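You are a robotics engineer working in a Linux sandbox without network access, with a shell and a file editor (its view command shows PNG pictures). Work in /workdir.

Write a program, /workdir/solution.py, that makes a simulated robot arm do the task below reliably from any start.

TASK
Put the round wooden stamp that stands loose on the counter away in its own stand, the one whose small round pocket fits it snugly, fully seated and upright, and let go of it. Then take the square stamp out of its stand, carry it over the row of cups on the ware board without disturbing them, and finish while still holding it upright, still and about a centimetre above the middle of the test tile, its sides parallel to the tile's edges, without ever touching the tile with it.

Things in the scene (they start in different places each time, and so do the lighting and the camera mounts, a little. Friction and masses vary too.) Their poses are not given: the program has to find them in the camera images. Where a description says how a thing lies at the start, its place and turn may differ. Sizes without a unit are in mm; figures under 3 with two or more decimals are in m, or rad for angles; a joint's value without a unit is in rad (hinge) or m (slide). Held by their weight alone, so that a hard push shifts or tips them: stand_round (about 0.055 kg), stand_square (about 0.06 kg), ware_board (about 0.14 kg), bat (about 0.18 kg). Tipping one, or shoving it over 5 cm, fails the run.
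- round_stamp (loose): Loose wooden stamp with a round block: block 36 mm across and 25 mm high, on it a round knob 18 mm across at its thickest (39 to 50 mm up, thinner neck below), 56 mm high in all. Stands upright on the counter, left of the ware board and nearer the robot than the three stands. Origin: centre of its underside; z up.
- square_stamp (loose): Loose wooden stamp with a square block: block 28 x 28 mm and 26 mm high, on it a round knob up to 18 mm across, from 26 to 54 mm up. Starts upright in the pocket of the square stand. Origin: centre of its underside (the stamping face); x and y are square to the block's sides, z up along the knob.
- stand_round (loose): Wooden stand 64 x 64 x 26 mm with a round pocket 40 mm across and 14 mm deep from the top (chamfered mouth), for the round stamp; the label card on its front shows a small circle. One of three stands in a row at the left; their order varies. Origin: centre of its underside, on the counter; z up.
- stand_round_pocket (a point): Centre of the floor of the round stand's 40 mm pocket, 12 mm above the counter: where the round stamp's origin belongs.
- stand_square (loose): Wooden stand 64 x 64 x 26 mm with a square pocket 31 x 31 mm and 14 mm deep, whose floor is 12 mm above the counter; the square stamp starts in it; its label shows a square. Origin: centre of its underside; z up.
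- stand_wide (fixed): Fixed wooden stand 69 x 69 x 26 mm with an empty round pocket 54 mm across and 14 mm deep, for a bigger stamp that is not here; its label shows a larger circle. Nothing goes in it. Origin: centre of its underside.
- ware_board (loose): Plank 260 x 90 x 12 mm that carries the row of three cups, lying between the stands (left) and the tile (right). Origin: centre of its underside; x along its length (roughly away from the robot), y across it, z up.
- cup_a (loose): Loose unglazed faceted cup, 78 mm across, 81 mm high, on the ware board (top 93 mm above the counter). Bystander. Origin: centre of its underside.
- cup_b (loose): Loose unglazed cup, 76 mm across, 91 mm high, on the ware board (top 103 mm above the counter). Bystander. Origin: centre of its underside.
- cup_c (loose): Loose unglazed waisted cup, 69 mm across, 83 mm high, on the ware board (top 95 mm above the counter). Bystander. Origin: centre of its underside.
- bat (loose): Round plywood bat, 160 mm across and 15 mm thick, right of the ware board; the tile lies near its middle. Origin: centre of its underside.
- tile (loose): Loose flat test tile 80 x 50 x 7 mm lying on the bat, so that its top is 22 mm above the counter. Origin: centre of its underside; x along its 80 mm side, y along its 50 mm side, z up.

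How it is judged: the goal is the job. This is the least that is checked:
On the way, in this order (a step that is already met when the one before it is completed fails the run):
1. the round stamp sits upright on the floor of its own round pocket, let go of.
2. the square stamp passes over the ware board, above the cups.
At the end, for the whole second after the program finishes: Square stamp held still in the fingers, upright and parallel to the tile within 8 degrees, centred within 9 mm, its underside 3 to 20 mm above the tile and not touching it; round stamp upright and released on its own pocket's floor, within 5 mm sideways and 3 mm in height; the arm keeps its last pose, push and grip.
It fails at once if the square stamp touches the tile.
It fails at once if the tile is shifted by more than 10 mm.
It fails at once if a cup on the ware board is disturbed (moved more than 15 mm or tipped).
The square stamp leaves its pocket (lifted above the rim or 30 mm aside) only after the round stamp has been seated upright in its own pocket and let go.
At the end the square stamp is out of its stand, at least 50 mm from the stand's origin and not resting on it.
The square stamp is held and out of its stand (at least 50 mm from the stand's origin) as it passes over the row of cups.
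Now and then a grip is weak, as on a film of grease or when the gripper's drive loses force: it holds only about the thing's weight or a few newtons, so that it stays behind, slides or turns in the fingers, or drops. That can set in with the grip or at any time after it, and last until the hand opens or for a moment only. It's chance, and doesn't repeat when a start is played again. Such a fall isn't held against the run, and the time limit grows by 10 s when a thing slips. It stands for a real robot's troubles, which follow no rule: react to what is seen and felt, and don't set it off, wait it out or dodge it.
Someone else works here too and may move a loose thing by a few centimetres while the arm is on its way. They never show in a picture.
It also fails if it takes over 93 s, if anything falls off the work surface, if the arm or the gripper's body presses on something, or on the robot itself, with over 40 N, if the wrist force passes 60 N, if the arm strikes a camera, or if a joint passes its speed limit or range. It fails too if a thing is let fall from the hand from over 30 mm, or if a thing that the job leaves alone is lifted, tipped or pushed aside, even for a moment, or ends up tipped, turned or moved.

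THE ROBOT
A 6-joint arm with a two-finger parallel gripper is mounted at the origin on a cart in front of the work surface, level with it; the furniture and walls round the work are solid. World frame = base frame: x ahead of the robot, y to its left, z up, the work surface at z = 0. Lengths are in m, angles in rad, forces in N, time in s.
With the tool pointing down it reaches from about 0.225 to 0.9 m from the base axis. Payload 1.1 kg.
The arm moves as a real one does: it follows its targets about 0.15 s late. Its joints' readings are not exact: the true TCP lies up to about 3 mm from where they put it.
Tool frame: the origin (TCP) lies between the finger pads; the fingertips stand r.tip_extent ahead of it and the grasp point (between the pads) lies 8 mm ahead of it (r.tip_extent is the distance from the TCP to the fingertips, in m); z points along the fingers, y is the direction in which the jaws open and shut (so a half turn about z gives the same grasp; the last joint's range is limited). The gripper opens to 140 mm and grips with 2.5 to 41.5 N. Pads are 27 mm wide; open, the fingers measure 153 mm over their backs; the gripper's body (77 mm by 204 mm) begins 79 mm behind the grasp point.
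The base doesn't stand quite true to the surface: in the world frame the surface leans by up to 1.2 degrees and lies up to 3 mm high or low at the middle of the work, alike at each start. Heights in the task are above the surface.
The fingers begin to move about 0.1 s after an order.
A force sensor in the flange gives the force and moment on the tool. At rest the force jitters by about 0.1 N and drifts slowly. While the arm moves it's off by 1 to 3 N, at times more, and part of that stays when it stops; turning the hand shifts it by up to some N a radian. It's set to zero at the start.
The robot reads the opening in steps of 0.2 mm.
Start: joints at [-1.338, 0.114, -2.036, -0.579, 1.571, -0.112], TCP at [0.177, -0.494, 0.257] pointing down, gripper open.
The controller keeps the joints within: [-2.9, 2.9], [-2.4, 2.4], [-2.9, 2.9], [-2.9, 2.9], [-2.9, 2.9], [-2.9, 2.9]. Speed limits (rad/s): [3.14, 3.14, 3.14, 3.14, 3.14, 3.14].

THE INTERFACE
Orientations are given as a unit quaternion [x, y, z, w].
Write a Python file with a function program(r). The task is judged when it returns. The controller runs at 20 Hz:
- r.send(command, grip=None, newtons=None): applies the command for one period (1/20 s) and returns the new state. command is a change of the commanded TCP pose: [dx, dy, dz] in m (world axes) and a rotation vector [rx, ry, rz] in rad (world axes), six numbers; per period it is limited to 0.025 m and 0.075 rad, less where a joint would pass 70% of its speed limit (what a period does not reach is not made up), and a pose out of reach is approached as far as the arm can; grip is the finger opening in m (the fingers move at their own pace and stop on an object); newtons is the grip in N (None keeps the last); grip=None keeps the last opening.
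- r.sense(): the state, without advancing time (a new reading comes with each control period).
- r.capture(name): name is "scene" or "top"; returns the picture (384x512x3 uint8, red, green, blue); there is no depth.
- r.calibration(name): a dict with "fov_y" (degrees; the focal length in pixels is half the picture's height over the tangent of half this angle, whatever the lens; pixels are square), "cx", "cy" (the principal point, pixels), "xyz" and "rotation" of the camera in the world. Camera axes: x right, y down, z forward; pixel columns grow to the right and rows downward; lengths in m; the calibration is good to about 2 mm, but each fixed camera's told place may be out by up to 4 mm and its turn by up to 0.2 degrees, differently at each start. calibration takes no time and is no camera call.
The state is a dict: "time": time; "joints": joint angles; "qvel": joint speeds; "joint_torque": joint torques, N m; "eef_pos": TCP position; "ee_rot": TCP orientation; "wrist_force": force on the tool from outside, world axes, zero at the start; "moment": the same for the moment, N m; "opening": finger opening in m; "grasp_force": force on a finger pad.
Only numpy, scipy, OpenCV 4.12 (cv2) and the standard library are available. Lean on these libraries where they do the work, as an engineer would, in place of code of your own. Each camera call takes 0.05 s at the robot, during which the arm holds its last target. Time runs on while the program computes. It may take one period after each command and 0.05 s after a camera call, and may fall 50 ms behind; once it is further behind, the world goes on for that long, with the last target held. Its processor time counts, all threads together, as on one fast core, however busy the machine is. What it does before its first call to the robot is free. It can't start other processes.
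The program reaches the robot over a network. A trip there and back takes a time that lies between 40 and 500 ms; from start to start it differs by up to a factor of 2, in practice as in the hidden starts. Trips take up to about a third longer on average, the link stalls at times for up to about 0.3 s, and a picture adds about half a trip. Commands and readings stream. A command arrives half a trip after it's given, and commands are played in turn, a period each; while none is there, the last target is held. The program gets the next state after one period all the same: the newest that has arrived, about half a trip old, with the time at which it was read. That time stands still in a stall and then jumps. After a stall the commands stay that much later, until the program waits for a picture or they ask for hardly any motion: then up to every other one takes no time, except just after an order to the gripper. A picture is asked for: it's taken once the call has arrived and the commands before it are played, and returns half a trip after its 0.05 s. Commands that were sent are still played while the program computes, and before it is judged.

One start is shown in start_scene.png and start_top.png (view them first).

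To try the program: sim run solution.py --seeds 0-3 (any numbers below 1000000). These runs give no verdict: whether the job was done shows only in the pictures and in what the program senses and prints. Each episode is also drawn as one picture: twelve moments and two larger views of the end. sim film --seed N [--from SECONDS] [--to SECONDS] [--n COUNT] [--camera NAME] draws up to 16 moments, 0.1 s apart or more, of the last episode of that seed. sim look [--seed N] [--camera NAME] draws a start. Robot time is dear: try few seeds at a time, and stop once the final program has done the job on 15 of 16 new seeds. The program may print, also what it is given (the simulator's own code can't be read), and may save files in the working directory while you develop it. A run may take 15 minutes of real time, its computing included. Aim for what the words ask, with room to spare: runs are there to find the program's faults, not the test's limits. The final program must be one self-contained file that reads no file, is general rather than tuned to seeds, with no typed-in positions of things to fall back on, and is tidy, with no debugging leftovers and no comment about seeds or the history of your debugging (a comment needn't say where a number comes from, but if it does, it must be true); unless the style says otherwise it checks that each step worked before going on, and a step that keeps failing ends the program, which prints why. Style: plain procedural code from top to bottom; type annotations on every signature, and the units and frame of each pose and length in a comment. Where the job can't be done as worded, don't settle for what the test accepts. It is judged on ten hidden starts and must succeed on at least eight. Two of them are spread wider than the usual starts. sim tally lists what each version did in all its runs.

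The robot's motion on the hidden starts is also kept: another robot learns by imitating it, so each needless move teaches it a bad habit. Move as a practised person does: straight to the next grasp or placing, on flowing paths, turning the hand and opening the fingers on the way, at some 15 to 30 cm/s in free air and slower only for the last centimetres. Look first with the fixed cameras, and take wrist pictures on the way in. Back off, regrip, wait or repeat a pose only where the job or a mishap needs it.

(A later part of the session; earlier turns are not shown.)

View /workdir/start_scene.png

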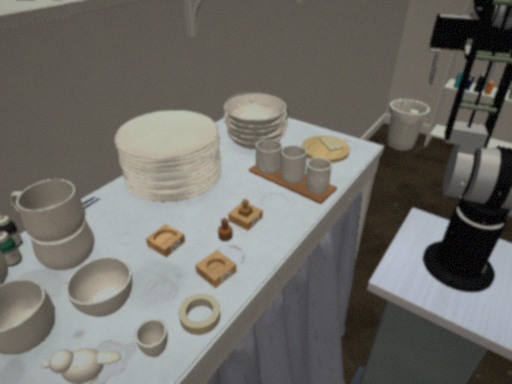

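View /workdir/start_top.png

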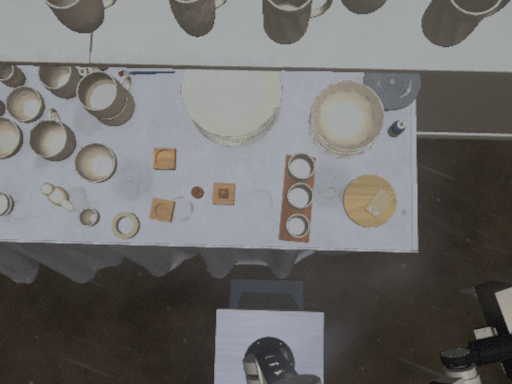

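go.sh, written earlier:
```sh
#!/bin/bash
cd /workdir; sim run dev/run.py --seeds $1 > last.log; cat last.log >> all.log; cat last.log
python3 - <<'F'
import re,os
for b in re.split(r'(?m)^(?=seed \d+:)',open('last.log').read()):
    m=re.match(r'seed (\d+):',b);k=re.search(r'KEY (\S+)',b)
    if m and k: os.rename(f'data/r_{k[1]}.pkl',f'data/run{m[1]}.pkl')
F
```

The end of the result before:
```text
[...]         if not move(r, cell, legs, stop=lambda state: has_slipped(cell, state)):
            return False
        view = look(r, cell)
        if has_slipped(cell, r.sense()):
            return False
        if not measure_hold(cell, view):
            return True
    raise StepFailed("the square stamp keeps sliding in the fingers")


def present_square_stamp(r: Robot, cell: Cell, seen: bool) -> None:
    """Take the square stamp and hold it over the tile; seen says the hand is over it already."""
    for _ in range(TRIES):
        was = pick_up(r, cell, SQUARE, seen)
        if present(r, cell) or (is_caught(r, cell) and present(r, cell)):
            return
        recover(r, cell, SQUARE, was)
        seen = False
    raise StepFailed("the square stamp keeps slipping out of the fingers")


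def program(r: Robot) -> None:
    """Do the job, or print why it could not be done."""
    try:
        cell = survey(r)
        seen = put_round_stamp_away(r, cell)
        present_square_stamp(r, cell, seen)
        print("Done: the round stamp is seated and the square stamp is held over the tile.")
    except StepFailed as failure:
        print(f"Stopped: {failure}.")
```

```bash
cd /workdir && cat > dev/hook.py <<'F'
_g=S.grip;H=[0]
def g_(r,cell,name,grasp,w):
    if name!=S.SQUARE or H[0]: return _g(r,cell,name,grasp,w)
    H[0]=1;o=_g(r,cell,name,S.raised(grasp,.023),.018)
    cell.hold=S.Hold(name,S.raised(cell.hold.pose,.023),.027);return o
S.grip=g_
F
dev/go.sh 1031; mv dev/hook.py dev/hook_knob.py
```

```text
seed 1031: ran (21.72 s, 0.94 s of it while the program computed)
  peaks (forces smoothed over 0.04 s; joint_speed as a share of its limit): {'wrist_N': 5.48, 'joint_speed': 0.28}
  printed:
     1.03 survey(2.00) plane L -2.4 R 0.7 bat[ 434 -321] tile[ 452 -305] stand_round[539 271] stand_square[596 386] stand_wide[496 377] round_stamp[417 269] ware_board[488 -32] square_stamp[596 386]
     5.53 look(0.65) plane L 0.1 R 3.3 lag [0.1, -0.2, 0.5] yaw -0 lean 0
     5.53 relocate(0.10) ['round_stamp'] moved 0.1 presence 1.00
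     6.78 grip(0.07) True open 17.5 gf 12.5 F [-1.3 -2.7 -0.2] tip [419.1, 267.7, 35.9]
     8.63 look(0.30) plane L 0.0 R 3.4 lag [-0.4, -0.2, 0.7] yaw 0 lean 0
     8.63 relocate(0.15) ['stand_round'] moved 0.1 presence 1.00
     8.63 measure_hold(0.07) [-0.4, 0.0, -36.0] -> [-0.4, 0.0, -40.1] True
    10.49 seat(0.69) True open 17.4 gf 12.0 F [-2.6 -3.6  3.3] tip [541.4, 270.0, 51.2]
    12.64 look(0.32) plane L 0.1 R 3.4 lag [-0.1, -0.9, 0.8] yaw -8 lean 0
    12.64 relocate(0.13) ['stand_square', 'square_stamp'] moved 0.1 presence 1.00
          locate ['round_stamp'] shift 1.1 presence 0.84
    14.01 grip(0.08) True open 16.3 gf 25.0 F [-1.2 -2.8 -0.2] tip [597.9, 385.2, 51.3]
    14.36 present(0.02) False open 16.3 gf 25.0 F [-1.  -2.8  0.5] tip [597.9, 385.2, 51.4]
    14.36 is_caught(0.01) True open 16.3 gf 25.0 F [-1.  -2.8  0.5] tip [597.9, 385.2, 51.4]
    18.88 look(0.44) plane L -0.4 R 2.8 lag [0.1, -0.1, 0.6] yaw 20 lean 0
          locate ['bat', 'tile'] shift 0.4 presence 1.00
          locate ['tile'] shift 3.1 presence 0.54
    18.88 has_tile_moved(0.20) False
    18.93 measure_hold(0.05) [-0.3, 0.0, -42.0] -> [-0.3, 0.0, -42.0] False
    20.21 look(0.17) plane L -0.3 R 3.3 lag [0.1, -0.3, 0.6] yaw 20 lean 0
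    20.21 measure_hold(0.08) [-0.3, 0.0, -42.0] -> [-0.3, 0.0, -42.0] False
    20.21 present(1.19) True open 16.8 gf 10.1 F [-0.9 -4.  -0.1] tip [454.4, -307.8, 78.4]
    Done: the round stamp is seated and the square stamp is held over the tile.
    KEY 0.374513
seed 1031 drawn, picture: /workdir/pics/film_53_1031.png
1 run
```

```bash
cd /workdir && md5sum solution.py && sim run solution.py --seeds 200-203 | tee -a final.log
```

```text
d9aa2cdd47550244ec8348990ed4d5c1  solution.py
seed 200: ran (22.67 s, 0.87 s of it while the program computed)
  peaks (forces smoothed over 0.04 s; joint_speed as a share of its limit): {'wrist_N': 7.71, 'joint_speed': 0.28}
  printed:
    Done: the round stamp is seated and the square stamp is held over the tile.
seed 201: ran (21.98 s, 0.9 s of it while the program computed)
  peaks (forces smoothed over 0.04 s; joint_speed as a share of its limit): {'wrist_N': 6.52, 'joint_speed': 0.29}
  printed:
    Done: the round stamp is seated and the square stamp is held over the tile.
seed 202: ran (20.8 s, 0.72 s of it while the program computed)
  peaks (forces smoothed over 0.04 s; joint_speed as a share of its limit): {'wrist_N': 6.87, 'joint_speed': 0.27}
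  printed:
    Done: the round stamp is seated and the square stamp is held over the tile.
seed 203: ran (23.15 s, 0.9 s of it while the program computed)
  peaks (forces smoothed over 0.04 s; joint_speed as a share of its limit): {'wrist_N': 6.15, 'joint_speed': 0.29}; upsets: ['round_stamp was moved 23 mm at 4.1 s']
  printed:
    Done: the round stamp is seated and the square stamp is held over the tile.
seed 200 drawn, picture: /workdir/pics/film_57_200.png
seed 201 drawn, picture: /workdir/pics/film_57_201.png
seed 202 drawn, picture: /workdir/pics/film_57_202.png
seed 203 drawn, picture: /workdir/pics/film_57_203.png
4 run
```

```bash
cd /workdir && cat > dev/ends.py <<'F'
import sys,glob,cv2,numpy as np
R=[]
for s in sys.argv[1:]:
    im=cv2.imread(sorted(glob.glob(f'pics/film_*_{s}.png'),key=lambda f:int(f.split('_')[1]))[-1])
    a=cv2.resize(im[810:990,120:540],None,fx=2.2,fy=2.2,interpolation=cv2.INTER_CUBIC)
    b=cv2.resize(im[810:1020,720:1060],None,fx=396/210,fy=396/210,interpolation=cv2.INTER_CUBIC)
    c=cv2.resize(im[815:905,915:1025],None,fx=4.4,fy=4.4,interpolation=cv2.INTER_CUBIC)
    o=np.hstack([a,b,c]);cv2.putText(o,s,(5,25),0,.8,(0,0,255),2);R.append(o)
cv2.imwrite('m.png',np.vstack(R))
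F
python3 dev/ends.py 200 201 202 203
```

View /workdir/m.png

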